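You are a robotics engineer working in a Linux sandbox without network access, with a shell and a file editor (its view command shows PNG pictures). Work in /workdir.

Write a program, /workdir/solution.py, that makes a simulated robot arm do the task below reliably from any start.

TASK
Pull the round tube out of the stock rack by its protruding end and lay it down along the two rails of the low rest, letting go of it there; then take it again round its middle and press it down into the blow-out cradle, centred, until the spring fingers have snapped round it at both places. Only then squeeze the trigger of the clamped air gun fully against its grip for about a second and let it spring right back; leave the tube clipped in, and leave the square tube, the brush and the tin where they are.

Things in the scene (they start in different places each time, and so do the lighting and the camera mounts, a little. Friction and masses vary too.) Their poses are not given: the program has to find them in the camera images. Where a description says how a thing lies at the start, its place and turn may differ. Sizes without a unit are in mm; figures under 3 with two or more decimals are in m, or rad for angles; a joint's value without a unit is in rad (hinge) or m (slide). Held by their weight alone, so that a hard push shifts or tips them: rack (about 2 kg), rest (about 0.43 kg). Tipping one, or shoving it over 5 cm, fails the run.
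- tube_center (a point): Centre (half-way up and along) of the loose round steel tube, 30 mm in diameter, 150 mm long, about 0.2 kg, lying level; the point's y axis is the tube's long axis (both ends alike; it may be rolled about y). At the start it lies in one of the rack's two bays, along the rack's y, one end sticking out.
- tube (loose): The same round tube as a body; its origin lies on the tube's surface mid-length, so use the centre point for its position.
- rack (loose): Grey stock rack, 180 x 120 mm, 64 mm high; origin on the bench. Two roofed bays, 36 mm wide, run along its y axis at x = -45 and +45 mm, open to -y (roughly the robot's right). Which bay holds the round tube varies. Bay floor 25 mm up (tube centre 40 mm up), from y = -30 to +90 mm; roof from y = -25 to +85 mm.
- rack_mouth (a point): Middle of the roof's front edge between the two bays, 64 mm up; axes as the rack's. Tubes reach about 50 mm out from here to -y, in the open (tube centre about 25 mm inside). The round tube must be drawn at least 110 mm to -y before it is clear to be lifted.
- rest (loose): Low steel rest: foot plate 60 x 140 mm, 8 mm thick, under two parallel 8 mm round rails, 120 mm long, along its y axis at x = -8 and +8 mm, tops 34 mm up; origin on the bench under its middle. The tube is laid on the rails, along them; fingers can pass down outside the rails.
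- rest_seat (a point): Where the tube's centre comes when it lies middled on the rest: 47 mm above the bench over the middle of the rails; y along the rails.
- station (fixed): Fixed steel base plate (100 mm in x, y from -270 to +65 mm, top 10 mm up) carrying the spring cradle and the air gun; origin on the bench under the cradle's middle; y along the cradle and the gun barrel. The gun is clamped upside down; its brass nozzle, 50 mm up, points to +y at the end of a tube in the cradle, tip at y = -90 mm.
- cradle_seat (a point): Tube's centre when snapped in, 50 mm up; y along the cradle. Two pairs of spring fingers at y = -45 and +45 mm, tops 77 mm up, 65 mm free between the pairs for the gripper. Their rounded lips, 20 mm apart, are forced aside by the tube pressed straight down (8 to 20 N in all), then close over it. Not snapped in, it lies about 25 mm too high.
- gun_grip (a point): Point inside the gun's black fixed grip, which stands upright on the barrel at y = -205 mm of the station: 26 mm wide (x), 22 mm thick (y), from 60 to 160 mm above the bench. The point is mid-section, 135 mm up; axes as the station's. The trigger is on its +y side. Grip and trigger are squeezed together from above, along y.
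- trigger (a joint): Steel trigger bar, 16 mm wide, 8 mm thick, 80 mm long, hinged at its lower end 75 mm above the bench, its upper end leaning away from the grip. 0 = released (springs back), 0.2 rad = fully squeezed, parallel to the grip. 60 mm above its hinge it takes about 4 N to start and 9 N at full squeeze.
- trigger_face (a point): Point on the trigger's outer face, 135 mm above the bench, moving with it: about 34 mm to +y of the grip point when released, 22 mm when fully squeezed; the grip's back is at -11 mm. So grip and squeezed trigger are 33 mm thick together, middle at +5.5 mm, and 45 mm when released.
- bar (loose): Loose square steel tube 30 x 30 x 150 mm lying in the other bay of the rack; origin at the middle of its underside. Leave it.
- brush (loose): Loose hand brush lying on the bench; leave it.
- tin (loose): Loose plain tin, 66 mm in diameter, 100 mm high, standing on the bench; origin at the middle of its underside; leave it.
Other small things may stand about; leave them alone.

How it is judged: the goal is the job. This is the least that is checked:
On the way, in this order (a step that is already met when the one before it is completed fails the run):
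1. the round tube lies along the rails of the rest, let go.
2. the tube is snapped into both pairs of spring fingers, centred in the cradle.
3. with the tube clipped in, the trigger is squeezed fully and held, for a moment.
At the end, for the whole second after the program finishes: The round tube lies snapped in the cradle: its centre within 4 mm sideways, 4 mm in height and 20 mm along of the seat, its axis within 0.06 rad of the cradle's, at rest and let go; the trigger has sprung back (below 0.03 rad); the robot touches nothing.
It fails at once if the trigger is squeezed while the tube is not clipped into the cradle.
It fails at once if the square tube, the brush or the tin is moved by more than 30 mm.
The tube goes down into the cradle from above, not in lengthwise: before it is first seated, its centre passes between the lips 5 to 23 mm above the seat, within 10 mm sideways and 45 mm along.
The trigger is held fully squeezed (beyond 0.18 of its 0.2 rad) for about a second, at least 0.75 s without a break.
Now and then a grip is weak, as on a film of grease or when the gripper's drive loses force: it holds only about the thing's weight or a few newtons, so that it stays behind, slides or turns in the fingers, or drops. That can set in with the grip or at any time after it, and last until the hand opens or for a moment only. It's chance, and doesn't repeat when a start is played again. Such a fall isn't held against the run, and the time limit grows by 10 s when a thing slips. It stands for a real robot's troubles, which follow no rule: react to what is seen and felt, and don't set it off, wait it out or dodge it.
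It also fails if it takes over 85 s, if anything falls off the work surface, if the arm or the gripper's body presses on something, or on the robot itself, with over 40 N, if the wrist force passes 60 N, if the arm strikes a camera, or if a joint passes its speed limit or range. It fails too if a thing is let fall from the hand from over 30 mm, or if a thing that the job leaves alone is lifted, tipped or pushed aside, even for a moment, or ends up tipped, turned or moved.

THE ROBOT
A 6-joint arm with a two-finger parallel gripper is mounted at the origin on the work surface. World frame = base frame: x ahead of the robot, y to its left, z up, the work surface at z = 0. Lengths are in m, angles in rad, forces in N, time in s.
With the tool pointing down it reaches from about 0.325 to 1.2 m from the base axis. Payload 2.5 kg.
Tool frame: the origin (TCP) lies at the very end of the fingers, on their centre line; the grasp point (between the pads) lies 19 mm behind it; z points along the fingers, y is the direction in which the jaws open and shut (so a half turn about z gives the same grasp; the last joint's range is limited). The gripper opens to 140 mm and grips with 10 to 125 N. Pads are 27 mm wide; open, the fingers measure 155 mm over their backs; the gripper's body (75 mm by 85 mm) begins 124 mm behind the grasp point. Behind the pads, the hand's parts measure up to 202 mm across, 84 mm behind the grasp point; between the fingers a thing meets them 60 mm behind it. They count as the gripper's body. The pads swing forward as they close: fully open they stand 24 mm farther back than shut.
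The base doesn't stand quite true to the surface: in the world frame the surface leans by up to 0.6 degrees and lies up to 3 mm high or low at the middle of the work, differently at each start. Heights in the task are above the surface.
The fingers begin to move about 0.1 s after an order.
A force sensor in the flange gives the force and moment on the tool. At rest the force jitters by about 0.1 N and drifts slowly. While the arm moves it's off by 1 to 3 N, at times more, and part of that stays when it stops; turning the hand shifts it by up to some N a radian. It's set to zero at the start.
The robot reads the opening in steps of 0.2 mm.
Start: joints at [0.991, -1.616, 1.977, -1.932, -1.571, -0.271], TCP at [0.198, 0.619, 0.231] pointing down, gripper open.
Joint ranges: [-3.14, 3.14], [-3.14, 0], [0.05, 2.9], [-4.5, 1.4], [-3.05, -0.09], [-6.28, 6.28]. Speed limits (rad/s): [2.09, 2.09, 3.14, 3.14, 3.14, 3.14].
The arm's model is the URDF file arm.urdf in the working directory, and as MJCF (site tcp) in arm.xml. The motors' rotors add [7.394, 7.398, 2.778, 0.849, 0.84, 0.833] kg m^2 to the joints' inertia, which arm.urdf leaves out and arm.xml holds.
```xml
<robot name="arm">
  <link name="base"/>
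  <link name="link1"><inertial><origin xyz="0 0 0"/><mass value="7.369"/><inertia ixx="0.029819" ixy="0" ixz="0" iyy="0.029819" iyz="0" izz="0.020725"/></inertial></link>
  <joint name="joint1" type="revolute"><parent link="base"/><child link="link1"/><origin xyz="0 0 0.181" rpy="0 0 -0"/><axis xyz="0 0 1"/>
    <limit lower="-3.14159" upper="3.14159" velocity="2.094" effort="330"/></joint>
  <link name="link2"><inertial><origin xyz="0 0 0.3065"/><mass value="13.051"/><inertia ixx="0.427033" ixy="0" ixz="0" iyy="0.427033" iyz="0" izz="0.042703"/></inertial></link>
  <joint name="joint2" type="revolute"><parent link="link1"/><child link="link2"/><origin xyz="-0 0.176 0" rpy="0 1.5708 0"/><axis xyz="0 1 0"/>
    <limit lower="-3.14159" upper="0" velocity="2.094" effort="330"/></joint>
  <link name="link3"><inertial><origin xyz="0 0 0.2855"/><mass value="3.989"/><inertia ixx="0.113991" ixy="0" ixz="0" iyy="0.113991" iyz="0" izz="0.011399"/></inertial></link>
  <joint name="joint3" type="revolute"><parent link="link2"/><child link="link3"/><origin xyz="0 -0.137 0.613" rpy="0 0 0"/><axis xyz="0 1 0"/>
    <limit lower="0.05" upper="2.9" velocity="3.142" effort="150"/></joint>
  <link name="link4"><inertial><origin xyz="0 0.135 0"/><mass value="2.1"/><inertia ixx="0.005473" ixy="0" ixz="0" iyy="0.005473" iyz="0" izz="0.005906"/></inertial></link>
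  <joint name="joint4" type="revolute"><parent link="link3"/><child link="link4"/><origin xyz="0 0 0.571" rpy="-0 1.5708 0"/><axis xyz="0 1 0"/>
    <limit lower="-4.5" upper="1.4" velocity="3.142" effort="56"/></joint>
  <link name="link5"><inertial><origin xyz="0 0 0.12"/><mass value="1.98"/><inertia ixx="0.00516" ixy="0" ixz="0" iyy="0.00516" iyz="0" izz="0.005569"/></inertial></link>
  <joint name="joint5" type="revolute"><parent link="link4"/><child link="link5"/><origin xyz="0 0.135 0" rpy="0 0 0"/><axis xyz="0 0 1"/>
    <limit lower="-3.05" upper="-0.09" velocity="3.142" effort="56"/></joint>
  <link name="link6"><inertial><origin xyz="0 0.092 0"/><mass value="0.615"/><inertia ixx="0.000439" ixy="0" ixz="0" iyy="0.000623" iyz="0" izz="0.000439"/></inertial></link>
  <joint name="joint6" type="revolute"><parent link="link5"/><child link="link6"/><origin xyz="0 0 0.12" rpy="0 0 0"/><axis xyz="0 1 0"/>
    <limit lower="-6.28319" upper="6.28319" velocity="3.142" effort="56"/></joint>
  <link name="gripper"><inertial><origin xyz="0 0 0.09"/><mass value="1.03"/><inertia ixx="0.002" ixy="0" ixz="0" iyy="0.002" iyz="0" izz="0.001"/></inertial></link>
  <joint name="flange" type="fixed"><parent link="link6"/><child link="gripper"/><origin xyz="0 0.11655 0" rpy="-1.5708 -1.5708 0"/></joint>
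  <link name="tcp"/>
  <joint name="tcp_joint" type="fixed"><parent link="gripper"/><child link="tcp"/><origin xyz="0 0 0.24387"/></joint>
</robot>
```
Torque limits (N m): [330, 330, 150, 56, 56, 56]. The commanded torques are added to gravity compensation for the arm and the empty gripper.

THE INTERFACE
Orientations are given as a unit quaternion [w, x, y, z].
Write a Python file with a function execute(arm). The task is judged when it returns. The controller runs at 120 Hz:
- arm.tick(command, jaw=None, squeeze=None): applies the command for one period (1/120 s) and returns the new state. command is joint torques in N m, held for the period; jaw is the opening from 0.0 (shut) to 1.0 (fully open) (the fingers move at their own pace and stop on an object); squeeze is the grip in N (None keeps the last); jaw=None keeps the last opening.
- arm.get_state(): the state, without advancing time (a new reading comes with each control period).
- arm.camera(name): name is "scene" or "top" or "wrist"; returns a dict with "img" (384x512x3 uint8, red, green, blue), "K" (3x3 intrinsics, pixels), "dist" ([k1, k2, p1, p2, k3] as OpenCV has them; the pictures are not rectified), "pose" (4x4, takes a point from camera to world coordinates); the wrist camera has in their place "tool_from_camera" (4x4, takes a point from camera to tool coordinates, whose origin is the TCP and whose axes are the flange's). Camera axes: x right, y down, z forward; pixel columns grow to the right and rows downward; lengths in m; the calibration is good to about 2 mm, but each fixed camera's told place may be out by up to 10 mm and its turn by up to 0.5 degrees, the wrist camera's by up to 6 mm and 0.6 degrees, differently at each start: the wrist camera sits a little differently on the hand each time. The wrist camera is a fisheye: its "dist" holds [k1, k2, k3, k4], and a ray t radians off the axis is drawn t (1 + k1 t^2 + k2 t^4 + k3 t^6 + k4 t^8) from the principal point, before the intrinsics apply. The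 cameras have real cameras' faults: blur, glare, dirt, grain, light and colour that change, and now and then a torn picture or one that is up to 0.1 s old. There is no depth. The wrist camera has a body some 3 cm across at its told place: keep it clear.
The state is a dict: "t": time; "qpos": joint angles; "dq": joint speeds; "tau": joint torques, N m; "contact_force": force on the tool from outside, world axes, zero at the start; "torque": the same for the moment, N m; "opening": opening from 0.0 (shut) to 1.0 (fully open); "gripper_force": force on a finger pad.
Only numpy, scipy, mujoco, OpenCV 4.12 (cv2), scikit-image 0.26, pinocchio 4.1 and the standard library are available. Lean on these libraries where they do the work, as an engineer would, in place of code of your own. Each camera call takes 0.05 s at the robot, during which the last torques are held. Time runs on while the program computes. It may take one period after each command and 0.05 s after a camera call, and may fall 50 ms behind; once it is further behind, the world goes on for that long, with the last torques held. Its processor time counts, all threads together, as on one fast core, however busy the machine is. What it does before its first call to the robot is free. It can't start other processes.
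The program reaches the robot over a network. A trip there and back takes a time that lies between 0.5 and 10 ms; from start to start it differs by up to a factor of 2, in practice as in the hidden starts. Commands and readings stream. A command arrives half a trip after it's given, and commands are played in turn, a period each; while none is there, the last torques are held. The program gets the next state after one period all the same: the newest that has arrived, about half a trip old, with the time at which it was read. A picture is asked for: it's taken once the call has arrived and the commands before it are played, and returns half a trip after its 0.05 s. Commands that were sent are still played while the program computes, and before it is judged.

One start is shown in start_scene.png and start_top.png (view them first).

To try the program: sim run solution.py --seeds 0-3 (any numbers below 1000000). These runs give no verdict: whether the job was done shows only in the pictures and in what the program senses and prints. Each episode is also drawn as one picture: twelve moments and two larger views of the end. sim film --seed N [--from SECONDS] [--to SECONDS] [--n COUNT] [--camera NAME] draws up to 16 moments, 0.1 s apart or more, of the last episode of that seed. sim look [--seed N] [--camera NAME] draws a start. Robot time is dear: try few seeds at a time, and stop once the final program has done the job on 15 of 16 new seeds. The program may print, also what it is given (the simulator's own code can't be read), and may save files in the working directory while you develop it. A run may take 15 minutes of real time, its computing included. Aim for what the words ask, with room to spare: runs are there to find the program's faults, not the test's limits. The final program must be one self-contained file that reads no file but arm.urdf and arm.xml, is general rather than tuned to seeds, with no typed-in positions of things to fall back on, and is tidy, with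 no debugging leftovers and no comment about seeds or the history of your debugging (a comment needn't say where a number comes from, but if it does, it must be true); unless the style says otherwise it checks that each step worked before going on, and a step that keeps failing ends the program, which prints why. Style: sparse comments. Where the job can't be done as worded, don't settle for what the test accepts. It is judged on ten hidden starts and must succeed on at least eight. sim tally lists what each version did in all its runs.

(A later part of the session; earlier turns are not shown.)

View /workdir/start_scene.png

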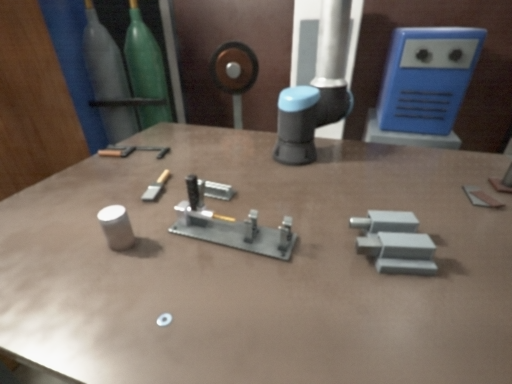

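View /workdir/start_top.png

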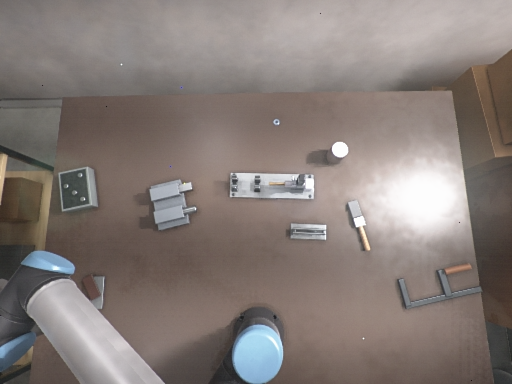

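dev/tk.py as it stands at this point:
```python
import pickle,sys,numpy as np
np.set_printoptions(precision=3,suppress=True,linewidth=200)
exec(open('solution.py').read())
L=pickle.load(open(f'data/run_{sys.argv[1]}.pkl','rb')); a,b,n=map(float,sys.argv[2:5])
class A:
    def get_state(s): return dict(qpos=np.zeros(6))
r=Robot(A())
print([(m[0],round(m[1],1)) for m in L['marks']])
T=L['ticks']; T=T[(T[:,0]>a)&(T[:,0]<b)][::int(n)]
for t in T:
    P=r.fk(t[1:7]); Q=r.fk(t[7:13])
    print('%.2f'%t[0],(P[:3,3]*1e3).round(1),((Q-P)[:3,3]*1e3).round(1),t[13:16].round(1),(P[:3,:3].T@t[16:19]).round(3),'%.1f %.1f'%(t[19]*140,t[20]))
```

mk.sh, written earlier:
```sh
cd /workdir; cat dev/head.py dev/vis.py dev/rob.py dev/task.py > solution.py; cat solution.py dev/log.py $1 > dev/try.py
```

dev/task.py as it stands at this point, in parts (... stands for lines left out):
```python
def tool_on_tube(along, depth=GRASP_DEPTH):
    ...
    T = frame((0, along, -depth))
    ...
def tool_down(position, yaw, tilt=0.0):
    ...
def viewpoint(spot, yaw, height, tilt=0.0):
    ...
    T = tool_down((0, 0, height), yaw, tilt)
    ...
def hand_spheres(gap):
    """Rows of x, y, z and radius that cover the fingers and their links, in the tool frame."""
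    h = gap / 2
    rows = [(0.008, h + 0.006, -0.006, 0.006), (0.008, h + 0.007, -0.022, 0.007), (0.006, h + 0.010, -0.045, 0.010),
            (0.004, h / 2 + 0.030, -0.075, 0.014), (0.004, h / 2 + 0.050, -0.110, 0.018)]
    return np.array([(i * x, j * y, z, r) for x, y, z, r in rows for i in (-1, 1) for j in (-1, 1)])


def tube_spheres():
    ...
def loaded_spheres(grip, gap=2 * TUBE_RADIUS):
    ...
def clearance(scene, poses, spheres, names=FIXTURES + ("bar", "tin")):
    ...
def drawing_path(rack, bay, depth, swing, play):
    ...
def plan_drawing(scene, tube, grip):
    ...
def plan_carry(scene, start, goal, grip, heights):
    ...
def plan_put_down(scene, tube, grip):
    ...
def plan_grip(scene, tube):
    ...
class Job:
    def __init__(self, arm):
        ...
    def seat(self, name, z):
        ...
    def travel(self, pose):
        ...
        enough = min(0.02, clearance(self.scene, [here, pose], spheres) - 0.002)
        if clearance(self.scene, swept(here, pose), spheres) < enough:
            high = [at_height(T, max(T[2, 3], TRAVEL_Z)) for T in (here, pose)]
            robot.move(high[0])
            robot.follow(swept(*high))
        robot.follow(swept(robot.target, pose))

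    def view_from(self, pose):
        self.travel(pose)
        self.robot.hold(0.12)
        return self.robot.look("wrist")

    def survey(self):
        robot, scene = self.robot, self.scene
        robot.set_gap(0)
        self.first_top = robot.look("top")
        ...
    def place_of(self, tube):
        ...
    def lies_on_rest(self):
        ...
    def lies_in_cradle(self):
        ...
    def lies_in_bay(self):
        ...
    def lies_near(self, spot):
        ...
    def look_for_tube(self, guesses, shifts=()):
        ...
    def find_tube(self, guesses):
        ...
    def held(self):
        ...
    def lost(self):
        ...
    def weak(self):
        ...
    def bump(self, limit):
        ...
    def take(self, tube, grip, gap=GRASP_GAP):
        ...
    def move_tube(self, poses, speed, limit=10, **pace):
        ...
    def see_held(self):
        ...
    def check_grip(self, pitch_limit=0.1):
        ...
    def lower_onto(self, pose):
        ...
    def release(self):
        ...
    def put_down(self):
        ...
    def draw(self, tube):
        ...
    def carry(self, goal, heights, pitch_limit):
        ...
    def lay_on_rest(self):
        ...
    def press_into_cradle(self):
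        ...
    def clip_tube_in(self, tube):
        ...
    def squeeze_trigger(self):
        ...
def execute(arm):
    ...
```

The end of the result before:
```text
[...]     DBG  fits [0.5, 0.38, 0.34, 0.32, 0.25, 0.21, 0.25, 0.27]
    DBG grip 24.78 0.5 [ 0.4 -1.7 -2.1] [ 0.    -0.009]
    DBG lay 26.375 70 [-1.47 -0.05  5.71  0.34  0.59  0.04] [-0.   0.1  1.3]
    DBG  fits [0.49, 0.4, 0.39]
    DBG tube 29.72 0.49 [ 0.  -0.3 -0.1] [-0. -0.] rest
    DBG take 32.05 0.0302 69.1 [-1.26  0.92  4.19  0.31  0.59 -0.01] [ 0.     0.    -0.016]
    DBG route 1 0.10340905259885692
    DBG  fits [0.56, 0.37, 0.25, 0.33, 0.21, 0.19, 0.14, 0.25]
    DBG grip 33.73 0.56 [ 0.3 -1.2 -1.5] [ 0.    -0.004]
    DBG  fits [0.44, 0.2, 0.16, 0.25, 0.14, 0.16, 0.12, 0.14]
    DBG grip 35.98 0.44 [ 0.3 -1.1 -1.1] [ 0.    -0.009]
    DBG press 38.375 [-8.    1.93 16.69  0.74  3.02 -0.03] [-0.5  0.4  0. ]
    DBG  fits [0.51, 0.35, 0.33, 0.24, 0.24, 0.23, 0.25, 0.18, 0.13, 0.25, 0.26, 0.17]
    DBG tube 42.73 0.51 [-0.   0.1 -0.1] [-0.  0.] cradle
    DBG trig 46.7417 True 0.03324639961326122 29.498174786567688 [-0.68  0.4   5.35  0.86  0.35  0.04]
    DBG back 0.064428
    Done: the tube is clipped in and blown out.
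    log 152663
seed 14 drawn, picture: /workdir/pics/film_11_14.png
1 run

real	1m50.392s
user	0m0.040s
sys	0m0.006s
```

```bash
cd /workdir; python dev/tk.py 152663 16.1 20 8; sim film --seed 14 --from 16 --to 21.5 --n 12 --camera top; cp data/run_152663.pkl data/s14.pkl
```

```text
[('survey', 0.0), ('clip_tube_in', 13.6), ('draw', 13.6), ('take', 13.8), ('move_tube', 16.2), ('check_grip', 19.5), ('see_held', 19.5), ('lay_on_rest', 20.4), ('carry', 20.4), ('move_tube', 20.5), ('check_grip', 21.2), ('see_held', 21.2), ('move_tube', 22.1), ('check_grip', 24.0), ('see_held', 24.0), ('lower_onto', 24.8), ('release', 26.4), ('find_tube', 27.1), ('look_for_tube', 27.1), ('take', 29.7), ('press_into_cradle', 32.0), ('carry', 32.0), ('move_tube', 32.1), ('check_grip', 32.7), ('see_held', 32.7), ('move_tube', 33.7), ('check_grip', 35.1), ('see_held', 35.1), ('move_tube', 36.0), ('release', 38.4), ('find_tube', 39.2), ('look_for_tube', 39.2), ('squeeze_trigger', 42.7)]
16.11 [548.2 178.   27.6] [-0.2 -0.2 -0.4] [-0.6  0.3  3.1] [ 0.333  0.098 -0.034] 26.0 69.5
16.18 [548.2 178.1  27.6] [-0.2 -0.2 -0.4] [-0.5 -0.   2.9] [ 0.283  0.045 -0.028] 26.0 69.5
16.24 [548.2 178.   27.5] [-0.3 -0.2 -0.4] [-0.4 -0.2  3.2] [ 0.32   0.029 -0.024] 26.0 69.5
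16.31 [547.9 178.1  28. ] [-0.2 -0.3 -0.1] [ 0.4  0.  -2.5] [-0.011 -0.067 -0.005] 26.0 69.1
16.38 [547.7 177.9  28.2] [ 0.3 -0.2  0.2] [ 0.1  0.3 -2. ] [ 0.031  0.031 -0.014] 26.0 69.1
16.44 [548.3 177.2  28.2] [ 0.6 -0.3  0.3] [ 0.2 -0.  -1.9] [ 0.025  0.    -0.004] 26.0 69.1
16.51 [549.8 175.7  28.2] [ 0.7 -0.4  0.3] [-0.7  0.8 -2.2] [0.015 0.013 0.013] 26.0 69.1
16.57 [551.7 173.   28. ] [ 0.8 -0.6  0.3] [-0.1  1.1 -2.3] [-0.024 -0.036  0.005] 26.0 69.1
16.64 [553.3 169.8  27.9] [ 0.7 -0.6  0.3] [ 1.4  1.5 -2.4] [-0.067 -0.069  0.003] 26.0 69.1
16.71 [554.5 165.9  27.9] [ 0.7 -0.8  0.3] [ 0.8  1.1 -1.5] [0.001 0.032 0.009] 26.0 69.1
16.77 [555.8 161.2  27.9] [ 0.6 -0.9  0.3] [-0.1  0.2 -1.3] [-0.008 -0.086  0.015] 26.0 69.1
16.84 [557.2 156.6  27.9] [ 0.7 -0.8  0.3] [-0.2 -0.2 -1.4] [-0.005 -0.039 -0.01 ] 26.0 69.1
16.91 [558.6 152.2  27.9] [ 0.7 -0.8  0.3] [ 0.6 -0.5 -1.2] [ 0.006 -0.032 -0.004] 26.0 69.1
16.98 [560.  147.7  27.9] [ 0.6 -0.8  0.3] [-0.2  0.9 -1.5] [ 0.012 -0.037  0.011] 26.0 69.1
17.04 [561.5 143.3  27.9] [ 0.6 -0.8  0.3] [-0.5  0.6 -1.6] [ 0.013 -0.04   0.007] 26.0 69.1
17.11 [563.1 139.   27.9] [ 0.7 -0.8  0.3] [ 0.1  0.1 -1.6] [-0.008 -0.033  0.007] 26.0 69.1
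17.18 [564.9 134.6  27.9] [ 0.7 -0.8  0.3] [ 0.3  0.6 -1.3] [ 0.003 -0.027  0.013] 26.0 69.1
17.24 [566.8 130.4  28. ] [ 0.7 -0.8  0.3] [-0.3  1.  -2. ] [ 0.017 -0.008  0.022] 26.0 69.1
17.31 [569.  126.3  28. ] [ 0.7 -0.8  0.3] [-0.1  0.6 -2.3] [ 0.008 -0.012  0.003] 26.0 69.1
17.38 [571.3 122.2  28. ] [ 0.7 -0.8  0.3] [-0.2  0.7 -1.4] [ 0.016 -0.029  0.001] 26.0 69.1
17.44 [574.  118.4  28. ] [ 0.7 -0.8  0.3] [-0.2  1.  -1.7] [ 0.057 -0.021  0.003] 26.0 69.1
17.51 [576.5 115.4  28. ] [ 0.7 -0.6  0.3] [ 0.4  0.8 -1.1] [ 0.015 -0.038  0.   ] 26.0 69.1
17.57 [579.  113.1  28. ] [ 0.7 -0.6  0.3] [ 0.1 -0.3 -2. ] [ 0.015 -0.038 -0.004] 26.0 69.1
17.64 [581.3 111.3  28. ] [ 0.7 -0.5  0.3] [-0.  -0.3 -1.9] [ 0.033  0.003 -0.012] 26.0 69.1
17.71 [583.6 109.9  28. ] [ 0.7 -0.4  0.3] [-0.5  0.8 -1.2] [ 0.024 -0.001  0.004] 26.0 69.1
17.77 [585.7 108.8  28. ] [ 0.7 -0.4  0.3] [-0.2  1.1 -1.9] [ 0.032  0.011 -0.005] 26.0 69.1
17.84 [587.9 108.1  28. ] [ 0.7 -0.4  0.3] [-0.6 -0.2 -1.8] [ 0.027  0.014 -0.012] 26.0 69.1
17.91 [589.9 107.5  28. ] [ 0.7 -0.3  0.3] [-0.7  0.3 -0.9] [ 0.033 -0.018 -0.002] 26.0 69.1
17.98 [591.9 107.2  28. ] [ 0.7 -0.3  0.3] [ 0.2  0.6 -1.3] [0.044 0.014 0.001] 26.0 69.1
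18.04 [593.9 107.   28. ] [ 0.7 -0.3  0.3] [ 0.5  0.1 -2.1] [ 0.017  0.028 -0.003] 26.0 69.1
18.11 [595.8 106.9  28. ] [ 0.7 -0.3  0.3] [ 1.2  0.3 -1.7] [ 0.037  0.019 -0.019] 26.0 69.1
18.18 [597.7 107.   28. ] [ 0.7 -0.3  0.3] [ 0.2  0.2 -1.4] [ 0.027  0.023 -0.006] 26.0 69.1
18.24 [599.6 107.2  28. ] [ 0.7 -0.3  0.3] [ 0.1  0.5 -1.9] [ 0.037  0.016 -0.006] 26.0 69.1
18.31 [601.4 107.5  28. ] [ 0.7 -0.2  0.3] [-0.5 -0.1 -1.7] [ 0.028  0.013 -0.014] 26.0 69.1
18.38 [603.2 107.9  28. ] [ 0.7 -0.2  0.3] [ 0.  -0.2 -2. ] [ 0.039  0.023 -0.007] 26.0 69.1
18.44 [604.9 108.4  28. ] [ 0.7 -0.2  0.3] [ 0.3 -0.3 -1.9] [ 0.041  0.023 -0.02 ] 26.0 69.1
18.51 [606.6 108.9  28. ] [ 0.7 -0.2  0.3] [ 0.   0.5 -1.4] [ 0.046  0.012 -0.011] 26.0 69.1
18.57 [608.3 109.5  28. ] [ 0.7 -0.2  0.3] [-0.5  0.5 -1.9] [ 0.013  0.019 -0.004] 26.0 69.1
18.64 [609.9 110.2  28. ] [ 0.7 -0.2  0.3] [-0.5  0.7 -1.6] [ 0.06   0.018 -0.015] 26.0 69.1
18.71 [611.5 111.1  28. ] [ 0.7 -0.1  0.3] [ 0.2 -0.2 -1.4] [ 0.076 -0.017 -0.022] 26.0 69.1
18.77 [613. 112.  28.] [ 0.7 -0.1  0.3] [-0.4  0.5 -1.7] [ 0.077  0.013 -0.013] 26.0 69.1
18.84 [614.6 112.7  28. ] [ 0.7 -0.1  0.3] [ 0.1  0.4 -1.2] [ 0.068  0.068 -0.026] 26.0 69.1
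18.91 [616.3 113.3  28. ] [ 0.7 -0.2  0.3] [ 0.3  0.5 -2. ] [-0.005  0.035  0.002] 26.0 69.1
18.98 [618.3 113.6  28. ] [ 0.7 -0.3  0.3] [-0.   0.3 -1.8] [-0.062  0.033 -0.005] 26.0 69.1
19.04 [620.3 111.1  28. ] [ 0.7 -0.8  0.3] [ 0.1  2.  -2.4] [-0.191  0.335 -0.004] 26.0 69.1
19.11 [622.4 107.   28. ] [ 0.7 -0.9  0.3] [-0.2 -0.9 -1.9] [ 0.137  0.016 -0.019] 26.0 69.1
19.18 [625.3 103.4  28. ] [ 0.8 -0.8  0.3] [ 0.2 -0.3 -1.3] [-0.07  -0.006  0.   ] 26.0 69.1
19.24 [628.3  99.9  28. ] [ 0.8 -0.7  0.3] [ 1.   0.1 -2.1] [ 0.007 -0.133  0.007] 26.0 69.1
19.31 [630.7  97.1  28. ] [ 0.7 -0.6  0.3] [ 0.1 -0.2 -2.6] [ 0.01  -0.15  -0.001] 26.0 69.1
19.38 [632.5  95.   28. ] [ 0.6 -0.5  0.3] [ 0.2 -0.  -2.1] [ 0.009 -0.165  0.006] 26.0 69.1
19.44 [633.6  93.8  28. ] [ 0.5 -0.3  0.3] [ 0.7 -0.1 -1.7] [-0.005 -0.158 -0.002] 26.0 69.1
19.51 [634.   93.3  28. ] [ 0.4 -0.2  0.3] [ 1.   0.2 -2. ] [-0.006 -0.145 -0.005] 26.0 69.1
19.57 [634.   93.3  28. ] [ 0.4 -0.2  0.3] [ 0.5  0.3 -2.3] [-0.001 -0.095 -0.002] 26.0 69.1
19.69 [634.   93.3  28. ] [ 0.5 -0.2  0.4] [ 0.3  0.5 -2.3] [ 0.035 -0.094  0.002] 26.0 69.1
19.81 [634.1  93.4  28.1] [ 0.3 -0.3  0.3] [ 0.3  0.2 -2.1] [-0.006 -0.085 -0.002] 26.0 69.1
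19.88 [634.1  93.3  28.1] [ 0.4 -0.3  0.3] [ 0.4  0.3 -2.3] [-0.001 -0.085 -0.001] 26.0 69.1
19.94 [634.   93.3  28. ] [ 0.4 -0.2  0.3] [ 0.1  0.3 -2.1] [-0.005 -0.095 -0.004] 26.0 69.1
picture: /workdir/pics/part_0_14.png
```

View /workdir/pics/film_11_14.png

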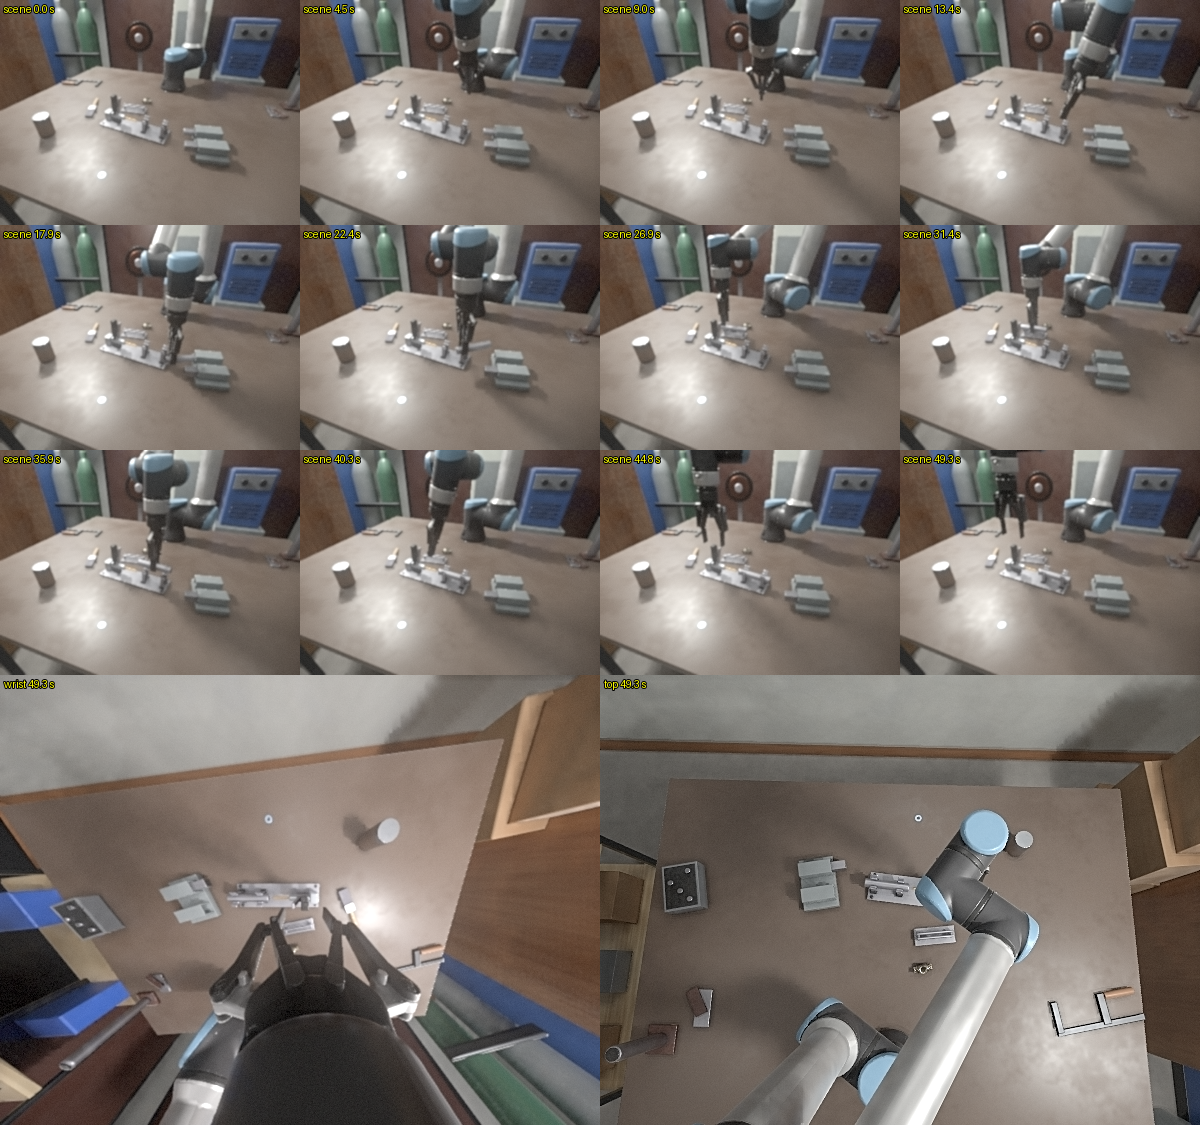

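```bash
cd /workdir; python - <<'E'
s=open('dev/task.py').read()
s=s.replace('''    def view_from(self, pose):
''','''    def view_from(self, pose):
        while clearance(self.scene, [pose], hand_spheres(0.01)) < 0.035:
            pose = raised(pose, 0.015)
''')
s=s.replace("(0.004, h / 2 + 0.050, -0.110, 0.018)]","(0.004, h / 2 + 0.050, -0.110, 0.018), (0.018, 0.022, -0.165, 0.026)]")
open('dev/task.py','w').write(s)
E
sh dev/mk.sh; time sim run dev/try.py --seeds 11,2,9,8
```

```text
seed 11: ran (54.78 s, 0.32 s of it while the program computed)
  peaks (forces smoothed over 0.04 s; joint_speed as a share of its limit): {'wrist_N': 19.98, 'joint_speed': 0.63}
  printed:
    DBG survey 13.0417 0.3197363400012788 [np.float64(0.79), np.float64(0.71), np.float64(0.63), np.float64(0.46), np.float64(0.56)]
    DBG swing -1.9963409895457698e-17
    DBG take 15.625 0.0298 69.6 [-1.18 -0.24  3.85 -0.09  0.27  0.01] [ 0.         -0.04575965 -0.013     ]
    DBG  fits [0.34, 0.24, 0.24, 0.19, 0.17, 0.16, 0.22, 0.14]
    DBG grip 18.49 0.34 [ 0.1 -1.1 -0.3] [ 0.    -0.007]
    DBG route 1 0.0704925423370643
    DBG  fits [0.31, 0.25, 0.15, 0.16, 0.13, 0.09, 0.18, 0.1]
    DBG grip 19.85 0.31 [ 0.1 -0.7 -1. ] [ 0.    -0.011]
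    DBG  fits [0.55, 0.38, 0.33, 0.3, 0.22, 0.23, 0.2, 0.2]
    DBG grip 22.5 0.55 [ 0.1  0.1 -1.6] [ 0.    -0.007]
    DBG lay 23.625 70 [-1.25  0.83  6.01  0.44  0.43  0.05] [0.3 0.1 0.9]
    DBG  fits [0.52, 0.4, 0.52]
    DBG tube 27.08 0.52 [ 0.2  0.5 -0. ] [-0.001  0.   ] rest
    DBG take 29.4417 0.03 69.3 [-2.03  0.37  4.67  0.32  0.48  0.03] [ 0.     0.    -0.016]
    DBG route 1 0.10118661258637002
    29.5 s: the grip gave way or the tube caught; trying again
    DBG  fits [0.41, 0.23, 0.18, 0.39, 0.19, 0.23, 0.12, 0.12]
    DBG grip 30.39 0.41 [-0.  -1.3 -0.4] [-0.    -0.016]
    DBG lay 31.7 70 [ 0.94 -0.02 -0.03 -0.01 -0.03 -0.01] [ 0.6  0.1 -3.9]
    DBG  fits [0.52, 0.41, 0.52]
    DBG tube 35.26 0.52 [ 0.7  0.2 -0. ] [-0.  0.] rest
    DBG take 37.6167 0.03 68.9 [-1.02  1.52  4.07  0.33  0.49  0.01] [ 0.     0.    -0.016]
    DBG route 1 0.10118661258637002
    DBG  fits [0.51, 0.33, 0.28, 0.47, 0.26, 0.21, 0.15, 0.21]
    DBG grip 39.24 0.51 [-0.1 -0.8 -1.4] [-0.   -0.02]
    DBG  fits [0.4, 0.21, 0.18, 0.27, 0.14, 0.22, 0.15, 0.17]
    DBG grip 41.36 0.4 [ 0.1 -0.9 -1. ] [ 0.   -0.02]
    DBG press 43.75 [-8.4   1.77 16.05  0.83  2.84 -0.05] [-0.2  0.4  0.3]
    DBG  fits [0.5, 0.39, 0.42, 0.26, 0.25, 0.22, 0.24, 0.18, 0.2, 0.28, 0.18, 0.17]
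    DBG tube 48.21 0.5 [ 0.   0.4 -0.1] [-0.  0.] cradle
    DBG trig 52.25 True 0.03324985771381855 29.561049342155457 [-0.34 -0.87  4.41  0.52  0.24  0.07]
    DBG back 0.062305161274274455
    Done: the tube is clipped in and blown out.
    log 152367
seed 2: ran (47.29 s, 1.22 s of it while the program computed)
  peaks (forces smoothed over 0.04 s; joint_speed as a share of its limit): {'wrist_N': 20.55, 'joint_speed': 0.64}
  printed:
    DBG survey 12.8667 0.2454025232321202 [np.float64(0.82), np.float64(0.73), np.float64(0.66), np.float64(0.44), np.float64(0.46)]
    DBG swing -0.17999999999999997
    DBG take 15.5833 0.03 69.6 [-1.17  0.92  3.38 -0.04  0.14  0.03] [ 0.         -0.04863505 -0.013     ]
    DBG  fits [0.59, 0.53, 0.54, 0.29, 0.25, 0.22, 0.1, 0.18]
    DBG grip 18.56 0.59 [-0.  -0.4 -0.1] [-0.     0.003]
    DBG route 1 0.07008140037156327
    DBG  fits [0.49, 0.41, 0.33, 0.18, 0.18, 0.15, 0.08, 0.18]
    DBG grip 19.93 0.49 [-0.1 -0.8 -0.2] [-0.     0.005]
    DBG  fits [0.49, 0.31, 0.25, 0.29, 0.22, 0.23, 0.15, 0.19]
    DBG grip 22.48 0.49 [ 0.1 -0.4 -1.3] [ 0.    -0.009]
    DBG lay 23.6083 70 [-1.38  1.31  6.34  0.44  0.4   0.06] [0.2 0.1 0.7]
    DBG  fits [0.46, 0.34, 0.38]
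    DBG tube 26.84 0.46 [ 0.2 -0.6  0. ] [-0. -0.] rest
    DBG take 29.1167 0.0302 69.0 [-0.58  0.7   4.34  0.26  0.43  0.01] [ 0.     0.    -0.016]
    DBG route 1 0.10278176522825679
    DBG  fits [0.45, 0.24, 0.21, 0.43, 0.19, 0.19, 0.12, 0.21]
    DBG grip 30.67 0.45 [-0.1 -0.9 -0.7] [-0.    -0.018]
    DBG  fits [0.45, 0.19, 0.18, 0.19, 0.08, 0.14, 0.06, 0.18]
    DBG grip 33.1 0.45 [-0.1 -1.2  0. ] [-0.    -0.004]
    DBG press 35.5333 [-8.3   0.58 17.01  0.25  2.98 -0.03] [-0.   0.3  0.1]
    DBG  fits [0.52, 0.41, 0.33, 0.23, 0.23, 0.2, 0.25, 0.19, 0.16, 0.25, 0.18, 0.16]
    DBG tube 39.83 0.52 [-0.1  0.1  0. ] [-0.  0.] cradle
    DBG trig 43.8917 True 0.03324776399040222 29.522981643676758 [-1.52 -1.05  5.89  0.44  0.45  0.05]
    DBG back 0.064428
    Done: the tube is clipped in and blown out.
    log 152291
seed 9: ran (46.36 s, 0.45 s of it while the program computed)
  peaks (forces smoothed over 0.04 s; joint_speed as a share of its limit): {'wrist_N': 19.24, 'joint_speed': 0.58}
  printed:
    DBG survey 13.0333 0.26857412745534626 [np.float64(0.67), np.float64(0.71), np.float64(0.62), np.float64(0.34), np.float64(0.51)]
    DBG swing 3.8548688896756134e-17
    DBG take 15.5917 0.03 69.7 [-0.57  0.14  2.87  0.    0.2   0.01] [ 0.         -0.04840755 -0.013     ]
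    DBG  fits [0.34, 0.26, 0.27, 0.21, 0.19, 0.17, 0.05, 0.18]
    DBG grip 18.43 0.34 [-0.1 -0.7 -1. ] [-0.     0.001]
    DBG route 1 0.07024617605663518
    DBG  fits [0.41, 0.28, 0.25, 0.19, 0.2, 0.06, 0.06, 0.18]
    DBG grip 19.89 0.41 [-0.1 -0.3 -1.4] [-0.    -0.003]
    DBG  fits [0.59, 0.46, 0.38, 0.4, 0.27, 0.26, 0.2, 0.22]
    DBG grip 22.18 0.59 [-0.  -1.1 -1.4] [ 0.    -0.005]
    DBG lay 23.325 70 [-1.18  0.29  6.57  0.35  0.54  0.06] [ 0.3 -0.   0.7]
    DBG  fits [0.56, 0.46, 0.5]
    DBG tube 26.74 0.56 [-0.2 -0.6 -0.2] [-0.001 -0.   ] rest
    DBG take 29.1083 0.0302 69.4 [-1.8   0.75  3.14  0.26  0.37  0.01] [ 0.     0.    -0.016]
    DBG route 1 0.09950513856150385
    DBG  fits [0.54, 0.29, 0.28, 0.34, 0.18, 0.19, 0.11, 0.25]
    DBG grip 30.73 0.54 [-0.1 -1.  -1.3] [-0.    -0.006]
    DBG  fits [0.45, 0.2, 0.12, 0.36, 0.13, 0.28, 0.12, 0.13]
    DBG grip 32.9 0.45 [-0.1 -0.4 -0.8] [-0.    -0.016]
    DBG press 35.3417 [-8.21  1.9  16.04  0.66  2.86 -0.09] [-0.5  0.4 -0. ]
    DBG  fits [0.47, 0.36, 0.31, 0.31, 0.29, 0.3, 0.24, 0.16, 0.17, 0.23, 0.21, 0.16]
    DBG tube 39.75 0.47 [-0.2  0.9 -0. ] [ 0. -0.] cradle
    DBG trig 43.825 True 0.03324318969303369 29.43981260061264 [-0.37 -2.44  4.7   0.08  0.28  0.05]
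    DBG back 0.062304
    Done: the tube is clipped in and blown out.
    log 153387
seed 8: ran (57.23 s, 0.45 s of it while the program computed)
  peaks (forces smoothed over 0.04 s; joint_speed as a share of its limit): {'wrist_N': 19.69, 'joint_speed': 0.65}
  printed:
    DBG survey 13.3417 0.21214579544784296 [np.float64(0.78), np.float64(0.72), np.float64(0.68), np.float64(0.48), np.float64(0.5)]
    DBG swing -2.3129363679654604e-18
    DBG take 15.9167 0.03 69.7 [-0.92  0.28  3.74 -0.07  0.29  0.02] [ 0.         -0.04525099 -0.013     ]
    17.2 s: the grip gave way or the tube caught; trying again
    DBG  fits [0.33, 0.37, 0.39, 0.39, 0.42, 0.44, 0.48, 0.53, 0.58, 0.61, 0.62, 0.55]
    DBG tube 21.47 0.62 [ -0.3 -84.  -10.1] [-0.003  0.184] rack
    DBG swing -2.3129363679654604e-18
    DBG take 23.9917 0.0298 69.4 [-0.48 -1.06  3.01  0.04  0.2   0.07] [ 0.     0.    -0.013]
    DBG  fits [0.5, 0.37, 0.37, 0.42, 0.35, 0.19, 0.04, 0.23]
    DBG grip 26.34 0.5 [-0.1  0.6 -0.8] [-0.    -0.007]
    DBG route 1 0.07144682296868379
    DBG  fits [0.41, 0.28, 0.14, 0.24, 0.25, 0.14, 0.08, 0.14]
    DBG grip 27.71 0.41 [ 0.1  0.5 -0.4] [ 0.    -0.007]
    DBG  fits [0.5, 0.42, 0.29, 0.42, 0.18, 0.21, 0.16, 0.13]
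    DBG grip 30.77 0.5 [-0.1  2.1 -0.2] [-0.    -0.013]
    DBG lay 31.8417 70 [-0.78  0.94  4.32  0.14  0.34 -0.05] [-0.1 -0.4  1.4]
    DBG  fits [0.57, 0.48, 0.51]
    DBG tube 35.41 0.57 [-0.3  0.8  0.2] [ 0.001 -0.   ] rest
    DBG take 37.7917 0.0302 69.0 [-1.31  0.6   3.69  0.36  0.42 -0.02] [ 0.     0.    -0.016]
    DBG route 2 0.10201055212009921
    DBG  fits [0.55, 0.31, 0.31, 0.47, 0.25, 0.19, 0.08, 0.22]
    DBG grip 39.38 0.55 [-0.1 -0.  -0.3] [-0.    -0.017]
    DBG  fits [0.47, 0.23, 0.19, 0.36, 0.15, 0.12, 0.13, 0.16]
    DBG grip 41.52 0.47 [ 0.  -0.1 -0.5] [ 0.    -0.008]
    DBG  fits [0.51, 0.3, 0.27, 0.24, 0.13, 0.19, 0.01, 0.17]
    DBG grip 43.73 0.51 [-0.2 -0.2  1.2] [-0.    -0.007]
    DBG press 46.175 [-6.92 -0.55 17.19  0.04  2.7   0.09] [0.2 0.2 0.2]
    DBG  fits [0.52, 0.38, 0.35, 0.21, 0.17, 0.19, 0.26, 0.21, 0.2, 0.24, 0.18, 0.17]
    DBG tube 50.64 0.52 [-0.1 -0.1  0.1] [0. 0.] cradle
    DBG trig 54.7 True 0.03324664887541533 29.502706825733185 [-1.87 -0.98  6.33  0.49  0.57  0.06]
    DBG back 0.064428
    Done: the tube is clipped in and blown out.
    log 153942
seed 2 drawn, picture: /workdir/pics/film_15_2.png
seed 8 drawn, picture: /workdir/pics/film_15_8.png
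seed 9 drawn, picture: /workdir/pics/film_15_9.png
seed 11 drawn, picture: /workdir/pics/film_15_11.png
4 run

real	2m9.196s
user	0m0.029s
sys	0m0.008s
```

```bash
cd /workdir; for p in 152367:11 152291:2 153387:9 153942:8; do cp data/run_${p%:*}.pkl data/s${p#*:}.pkl; done; python dev/tk.py 152367 29.35 32.3 10 | cut -c1-150;  python dev/tk.py 153942 16.9 17.8 3| cut -c1-150; sim film --seed 8 --from 16.5 --to 27 --n 12
```

View /workdir/pics/film_15_8.png

```text
[('survey', 0.0), ('clip_tube_in', 13.2), ('draw', 13.2), ('take', 13.2), ('move_tube', 15.6), ('check_grip', 17.6), ('see_held', 17.6), ('lay_on_rest
29.36 [ 474.6 -145.8   29.8] [-0.4  0.1 -0.3] [-1.3  0.   5. ] [ 0.391  0.178 -0.012] 26.2 68.8
29.44 [ 474.6 -145.8   29.7] [-0.4  0.1 -0.3] [-1.7  0.1  5.2] [ 0.551  0.24  -0.03 ] 26.2 69.3
29.52 [ 474.4 -145.7   29.7] [-0.3 -0.1  0. ] [ 0.6 -0.9  1.1] [-0.195 -0.011 -0.008] 29.7 5.5
29.61 [ 474.5 -145.7   29.7] [-0.3 -0.1  0. ] [ 0.  -0.8  1.1] [-0.075 -0.01  -0.012] 29.7 3.8
29.80 [ 474.5 -145.7   29.7] [-0.4 -0.   0.1] [-0.1 -0.4  0.9] [-0.046  0.037 -0.024] 29.7 3.7
29.88 [ 474.5 -145.7   29.7] [-0.4 -0.1  0. ] [ 0.4 -0.7  0.6] [-0.15  -0.018 -0.007] 29.7 3.7
29.97 [ 474.5 -145.7   29.7] [-0.4 -0.1  0. ] [ 0.3 -0.9  0.6] [-0.151 -0.039 -0.009] 29.7 3.7
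30.05 [ 474.5 -145.7   29.7] [-0.4 -0.1  0. ] [-0.  -0.6  0.9] [-0.084  0.    -0.012] 29.7 3.7
30.13 [ 474.5 -145.7   29.7] [-0.4 -0.1  0. ] [ 0.  -0.6  0.7] [-0.126  0.017 -0.007] 29.7 3.7
30.22 [ 474.5 -145.7   29.7] [-0.4 -0.1  0. ] [ 0.  -0.8  0.4] [-0.112 -0.022 -0.016] 29.7 3.7
30.30 [ 474.5 -145.7   29.7] [-0.4 -0.1  0. ] [-0.2 -0.7  0.8] [-0.134 -0.027 -0.012] 29.7 3.7
30.38 [ 474.5 -145.7   29.7] [-0.4 -0.1  0. ] [-0.3 -0.7  0.8] [-0.097 -0.015 -0.013] 29.7 3.7
30.47 [ 474.5 -145.7   29.7] [-0.4 -0.1  0. ] [ 0.  -0.6  1. ] [-0.109  0.023 -0.005] 29.7 3.7
30.55 [ 474.5 -145.7   30.2] [-0.4 -0.1  0.2] [ 0.6 -0.1 -0.1] [-0.17   0.03  -0.013] 29.7 3.6
30.63 [ 474.5 -145.9   32.5] [-0.5 -0.1  0.4] [ 0.9 -0.1 -0.5] [-0.2    0.011 -0.01 ] 29.7 3.5
30.72 [ 474.4 -146.1   35. ] [-0.5 -0.   0.2] [ 0.6 -0.1 -0.2] [-0.237  0.001 -0.006] 29.7 3.4
30.80 [ 474.4 -146.1   35.4] [-0.5 -0.  -0. ] [0.6 0.1 0.6] [-0.242  0.052 -0.007] 29.7 3.4
30.88 [ 474.4 -146.2   34.8] [-0.5  0.  -0.2] [ 0.2 -0.1  0.5] [-0.169  0.008 -0.022] 29.7 3.4
30.97 [ 474.4 -146.2   33.8] [-0.5  0.  -0.2] [ 0.8 -0.8  0.7] [-0.15   0.008 -0.007] 29.7 3.5
31.05 [ 474.4 -146.2   32.8] [-0.5  0.  -0.2] [ 0.4 -0.5  0.9] [-0.153  0.021 -0.015] 29.7 3.5
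31.13 [ 474.4 -146.2   31.8] [-0.5  0.  -0.2] [ 0.6 -0.3  0.8] [-0.152  0.    -0.019] 29.7 3.6
31.22 [ 474.4 -146.2   30.8] [-0.5  0.  -0.2] [ 0.6 -0.2  0.7] [-0.175  0.014 -0.014] 29.7 3.7
31.30 [ 474.4 -146.2   29.8] [-0.5  0.  -0.2] [ 0.2 -0.5  0.6] [-0.175  0.009 -0.015] 29.7 3.7
31.38 [ 474.4 -146.2   28.8] [-0.5  0.  -0.2] [-0.   0.   0.9] [-0.146  0.012 -0.016] 29.7 3.8
31.47 [ 474.4 -146.2   27.8] [-0.6  0.  -0.2] [0.6 0.1 0.9] [-0.171  0.008 -0.007] 29.7 3.9
31.55 [ 474.4 -146.2   26.9] [-0.6  0.  -0.2] [0.7 0.3 0.8] [-0.189  0.004 -0.004] 29.7 3.9
31.63 [ 474.4 -146.2   25.9] [-0.6  0.1 -0.2] [ 1.  -0.6  0.9] [-0.196  0.015 -0.007] 29.7 4.0
31.72 [ 474.5 -146.2   25.6] [-0.5  0.1 -0.1] [ 0.3 -0.5  0.8] [ 0.067 -0.056 -0.024] 29.7 4.0
31.80 [ 474.5 -146.2   25.5] [-0.1 -0.1  0.1] [ 0.5 -0.6  0.6] [ 0.079 -0.019 -0.016] 29.7 4.0
31.88 [ 474.5 -146.2   25.5] [-0.1 -0.1  0.1] [ 0.4 -0.7  0.6] [ 0.134 -0.02   0.   ] 29.7 4.0
31.97 [ 474.6 -146.1   25.5] [-0.1 -0.1  0.2] [ 1.3 -0.7 -0.4] [-0.078  0.011  0.017] 44.6 0.0
32.05 [ 474.6 -146.1   28.8] [-0.2 -0.1  0.7] [ 0.  -0.3 -1.2] [0.017 0.006 0.001] 46.0 0.0
32.13 [ 474.7 -146.1   37.7] [-0.3 -0.1  1.3] [ 0.2 -0.4 -0.7] [0.014 0.001 0.009] 46.0 0.0
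32.22 [ 474.7 -146.1   52.4] [-0.3 -0.   2. ] [-0.3 -0.4 -1. ] [ 0.009 -0.007  0.006] 46.0 0.0
[('survey', 0.0), ('clip_tube_in', 13.5), ('draw', 13.5), ('take', 13.5), ('move_tube', 15.9), ('put_down', 17.2), ('release', 17.2), ('find_tube', 18
16.91 [354.5 125.8  27.1] [ 0.4 -1.   0.4] [ 0.8  0.3 -2. ] [-0.026 -0.024 -0.018] 26.2 69.2
16.93 [354.3 124.1  27.1] [ 0.4 -1.   0.4] [ 1.2  1.3 -1.4] [-0.014 -0.022 -0.008] 26.2 69.2
16.96 [354.  122.3  27.1] [ 0.4 -1.   0.4] [ 1.1  1.2 -1.6] [ 0.007 -0.029 -0.014] 26.2 69.2
16.98 [353.8 120.6  27.1] [ 0.4 -1.   0.4] [ 0.5  0.4 -1.6] [ 0.002 -0.017  0.009] 26.2 69.2
17.01 [353.6 118.9  27.1] [ 0.4 -1.   0.4] [ 1.   0.2 -1.6] [-0.011 -0.016 -0.01 ] 26.2 69.2
17.03 [353.3 117.1  27.1] [ 0.4 -1.   0.4] [ 0.7  0.4 -1.6] [ 0.001 -0.013 -0.011] 26.2 69.2
17.06 [353.1 115.4  27.1] [ 0.4 -1.   0.4] [ 1.2  1.2 -1. ] [-0.002 -0.036 -0.004] 26.2 69.2
17.08 [352.9 113.7  27.1] [ 0.4 -1.   0.4] [ 1.   1.2 -1.1] [0.002 0.107 0.005] 26.2 69.2
17.11 [352.7 111.9  27.2] [ 0.3 -1.   0.3] [ 1.2  1.1 -0.8] [-0.001  0.061 -0.007] 26.2 69.1
17.13 [352.4 110.2  27.2] [ 0.3 -1.   0.3] [ 1.2  1.8 -0.9] [ 0.001  0.052 -0.001] 26.2 69.1
17.16 [352.2 108.5  27.2] [ 0.3 -1.   0.3] [ 1.   1.4 -0.5] [0.007 0.021 0.   ] 28.1 34.1
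17.18 [352.  106.8  27.2] [ 0.3 -1.   0.3] [ 0.1 -0.1 -1. ] [ 0.009 -0.114 -0.002] 28.8 20.3
17.21 [351.8 105.4  27.2] [ 0.3 -0.9  0.3] [ 0.1 -0.8 -1.5] [-0.001 -0.181 -0.005] 28.8 18.7
17.23 [351.7 104.6  27.2] [ 0.3 -0.7  0.3] [ 0.1 -1.2 -1.2] [ 0.001 -0.236  0.004] 28.8 17.2
17.26 [351.7 104.4  27.2] [ 0.3 -0.5  0.3] [ 1.   0.4 -1.7] [-0.045 -0.053 -0.007] 29.0 16.6
17.28 [351.6 104.4  27.2] [ 0.3 -0.4  0.3] [ 1.2 -0.2 -1.6] [-0.072 -0.143  0.006] 29.0 16.3
17.31 [351.5 104.5  27. ] [ 0.3 -0.3  0.2] [ 0.9  0.3 -1.6] [-0.037 -0.005  0.001] 29.0 16.2
17.33 [351.4 104.6  27. ] [ 0.3 -0.3  0.2] [ 1.   0.4 -1.2] [-0.02  -0.014  0.   ] 29.0 16.2
17.36 [351.4 104.6  27. ] [ 0.3 -0.3  0.2] [ 1.4  0.1 -1.6] [-0.08  -0.022  0.012] 29.0 16.2
17.38 [351.4 104.7  27. ] [ 0.3 -0.3  0.2] [ 1.2  0.2 -1.6] [-0.062 -0.016  0.007] 29.0 16.2
17.41 [351.4 104.7  27. ] [ 0.3 -0.3  0.2] [ 1.4  0.  -1.4] [-0.081 -0.029  0.006] 29.0 16.2
17.43 [351.4 104.7  27. ] [ 0.3 -0.3  0.2] [ 1.4  0.  -1.4] [-0.094 -0.035  0.003] 29.0 16.2
17.46 [351.4 104.7  27. ] [ 0.3 -0.3  0.2] [ 0.8  0.1 -0.8] [ 0.014 -0.016 -0.003] 29.7 4.4
17.48 [351.5 104.7  27. ] [ 0.2 -0.3  0.2] [ 0.9  0.2 -0.2] [-0.004  0.002 -0.011] 34.9 0.0
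17.51 [351.5 104.7  27. ] [ 0.2 -0.3  0.2] [ 0.9  0.1 -0.1] [-0.011  0.003 -0.002] 40.8 0.0
17.53 [351.6 104.7  27.1] [ 0.1 -0.3  0.2] [ 1.2  0.5 -1.2] [-0.076  0.022 -0.006] 45.1 0.0
17.56 [351.6 104.7  27.5] [ 0.1 -0.3  0.3] [ 0.9  0.3 -0.9] [-0.033  0.031 -0.008] 45.8 0.0
17.58 [351.6 104.7  28.4] [ 0.1 -0.3  0.4] [ 0.   0.1 -1.2] [ 0.002  0.003 -0.007] 46.0 0.0
17.61 [351.7 104.7  29.8] [ 0.  -0.3  0.6] [ 0.5  0.1 -1.8] [-0.005 -0.003 -0.013] 46.0 0.0
17.63 [351.7 104.7  31.7] [ 0.  -0.3  0.8] [ 0.7  0.1 -1.2] [-0.011 -0.008 -0.005] 46.0 0.0
17.66 [351.7 104.7  34.1] [-0.  -0.3  1. ] [ 0.8  0.3 -0.5] [-0.    -0.004  0.004] 46.0 0.0
17.68 [351.8 104.7  37.1] [-0.  -0.3  1.1] [ 0.4  0.4 -1.8] [-0.013  0.005 -0.005] 46.0 0.0
17.71 [351.8 104.7  40.5] [-0.1 -0.3  1.3] [ 1.3  1.4 -1.4] [-0.011  0.016 -0.008] 46.0 0.0
17.73 [351.8 104.7  44.5] [-0.1 -0.3  1.5] [ 0.9  1.  -2. ] [ 0.     0.004 -0.012] 46.0 0.0
17.76 [351.9 104.7  49. ] [-0.1 -0.3  1.7] [ 0.8  0.9 -1.5] [-0.     0.004 -0.005] 46.0 0.0
17.78 [351.9 104.7  54. ] [-0.1 -0.3  1.9] [ 0.7  0.6 -2.1] [ 0.004  0.008 -0.005] 46.0 0.0
picture: /workdir/pics/part_1_8.png
```

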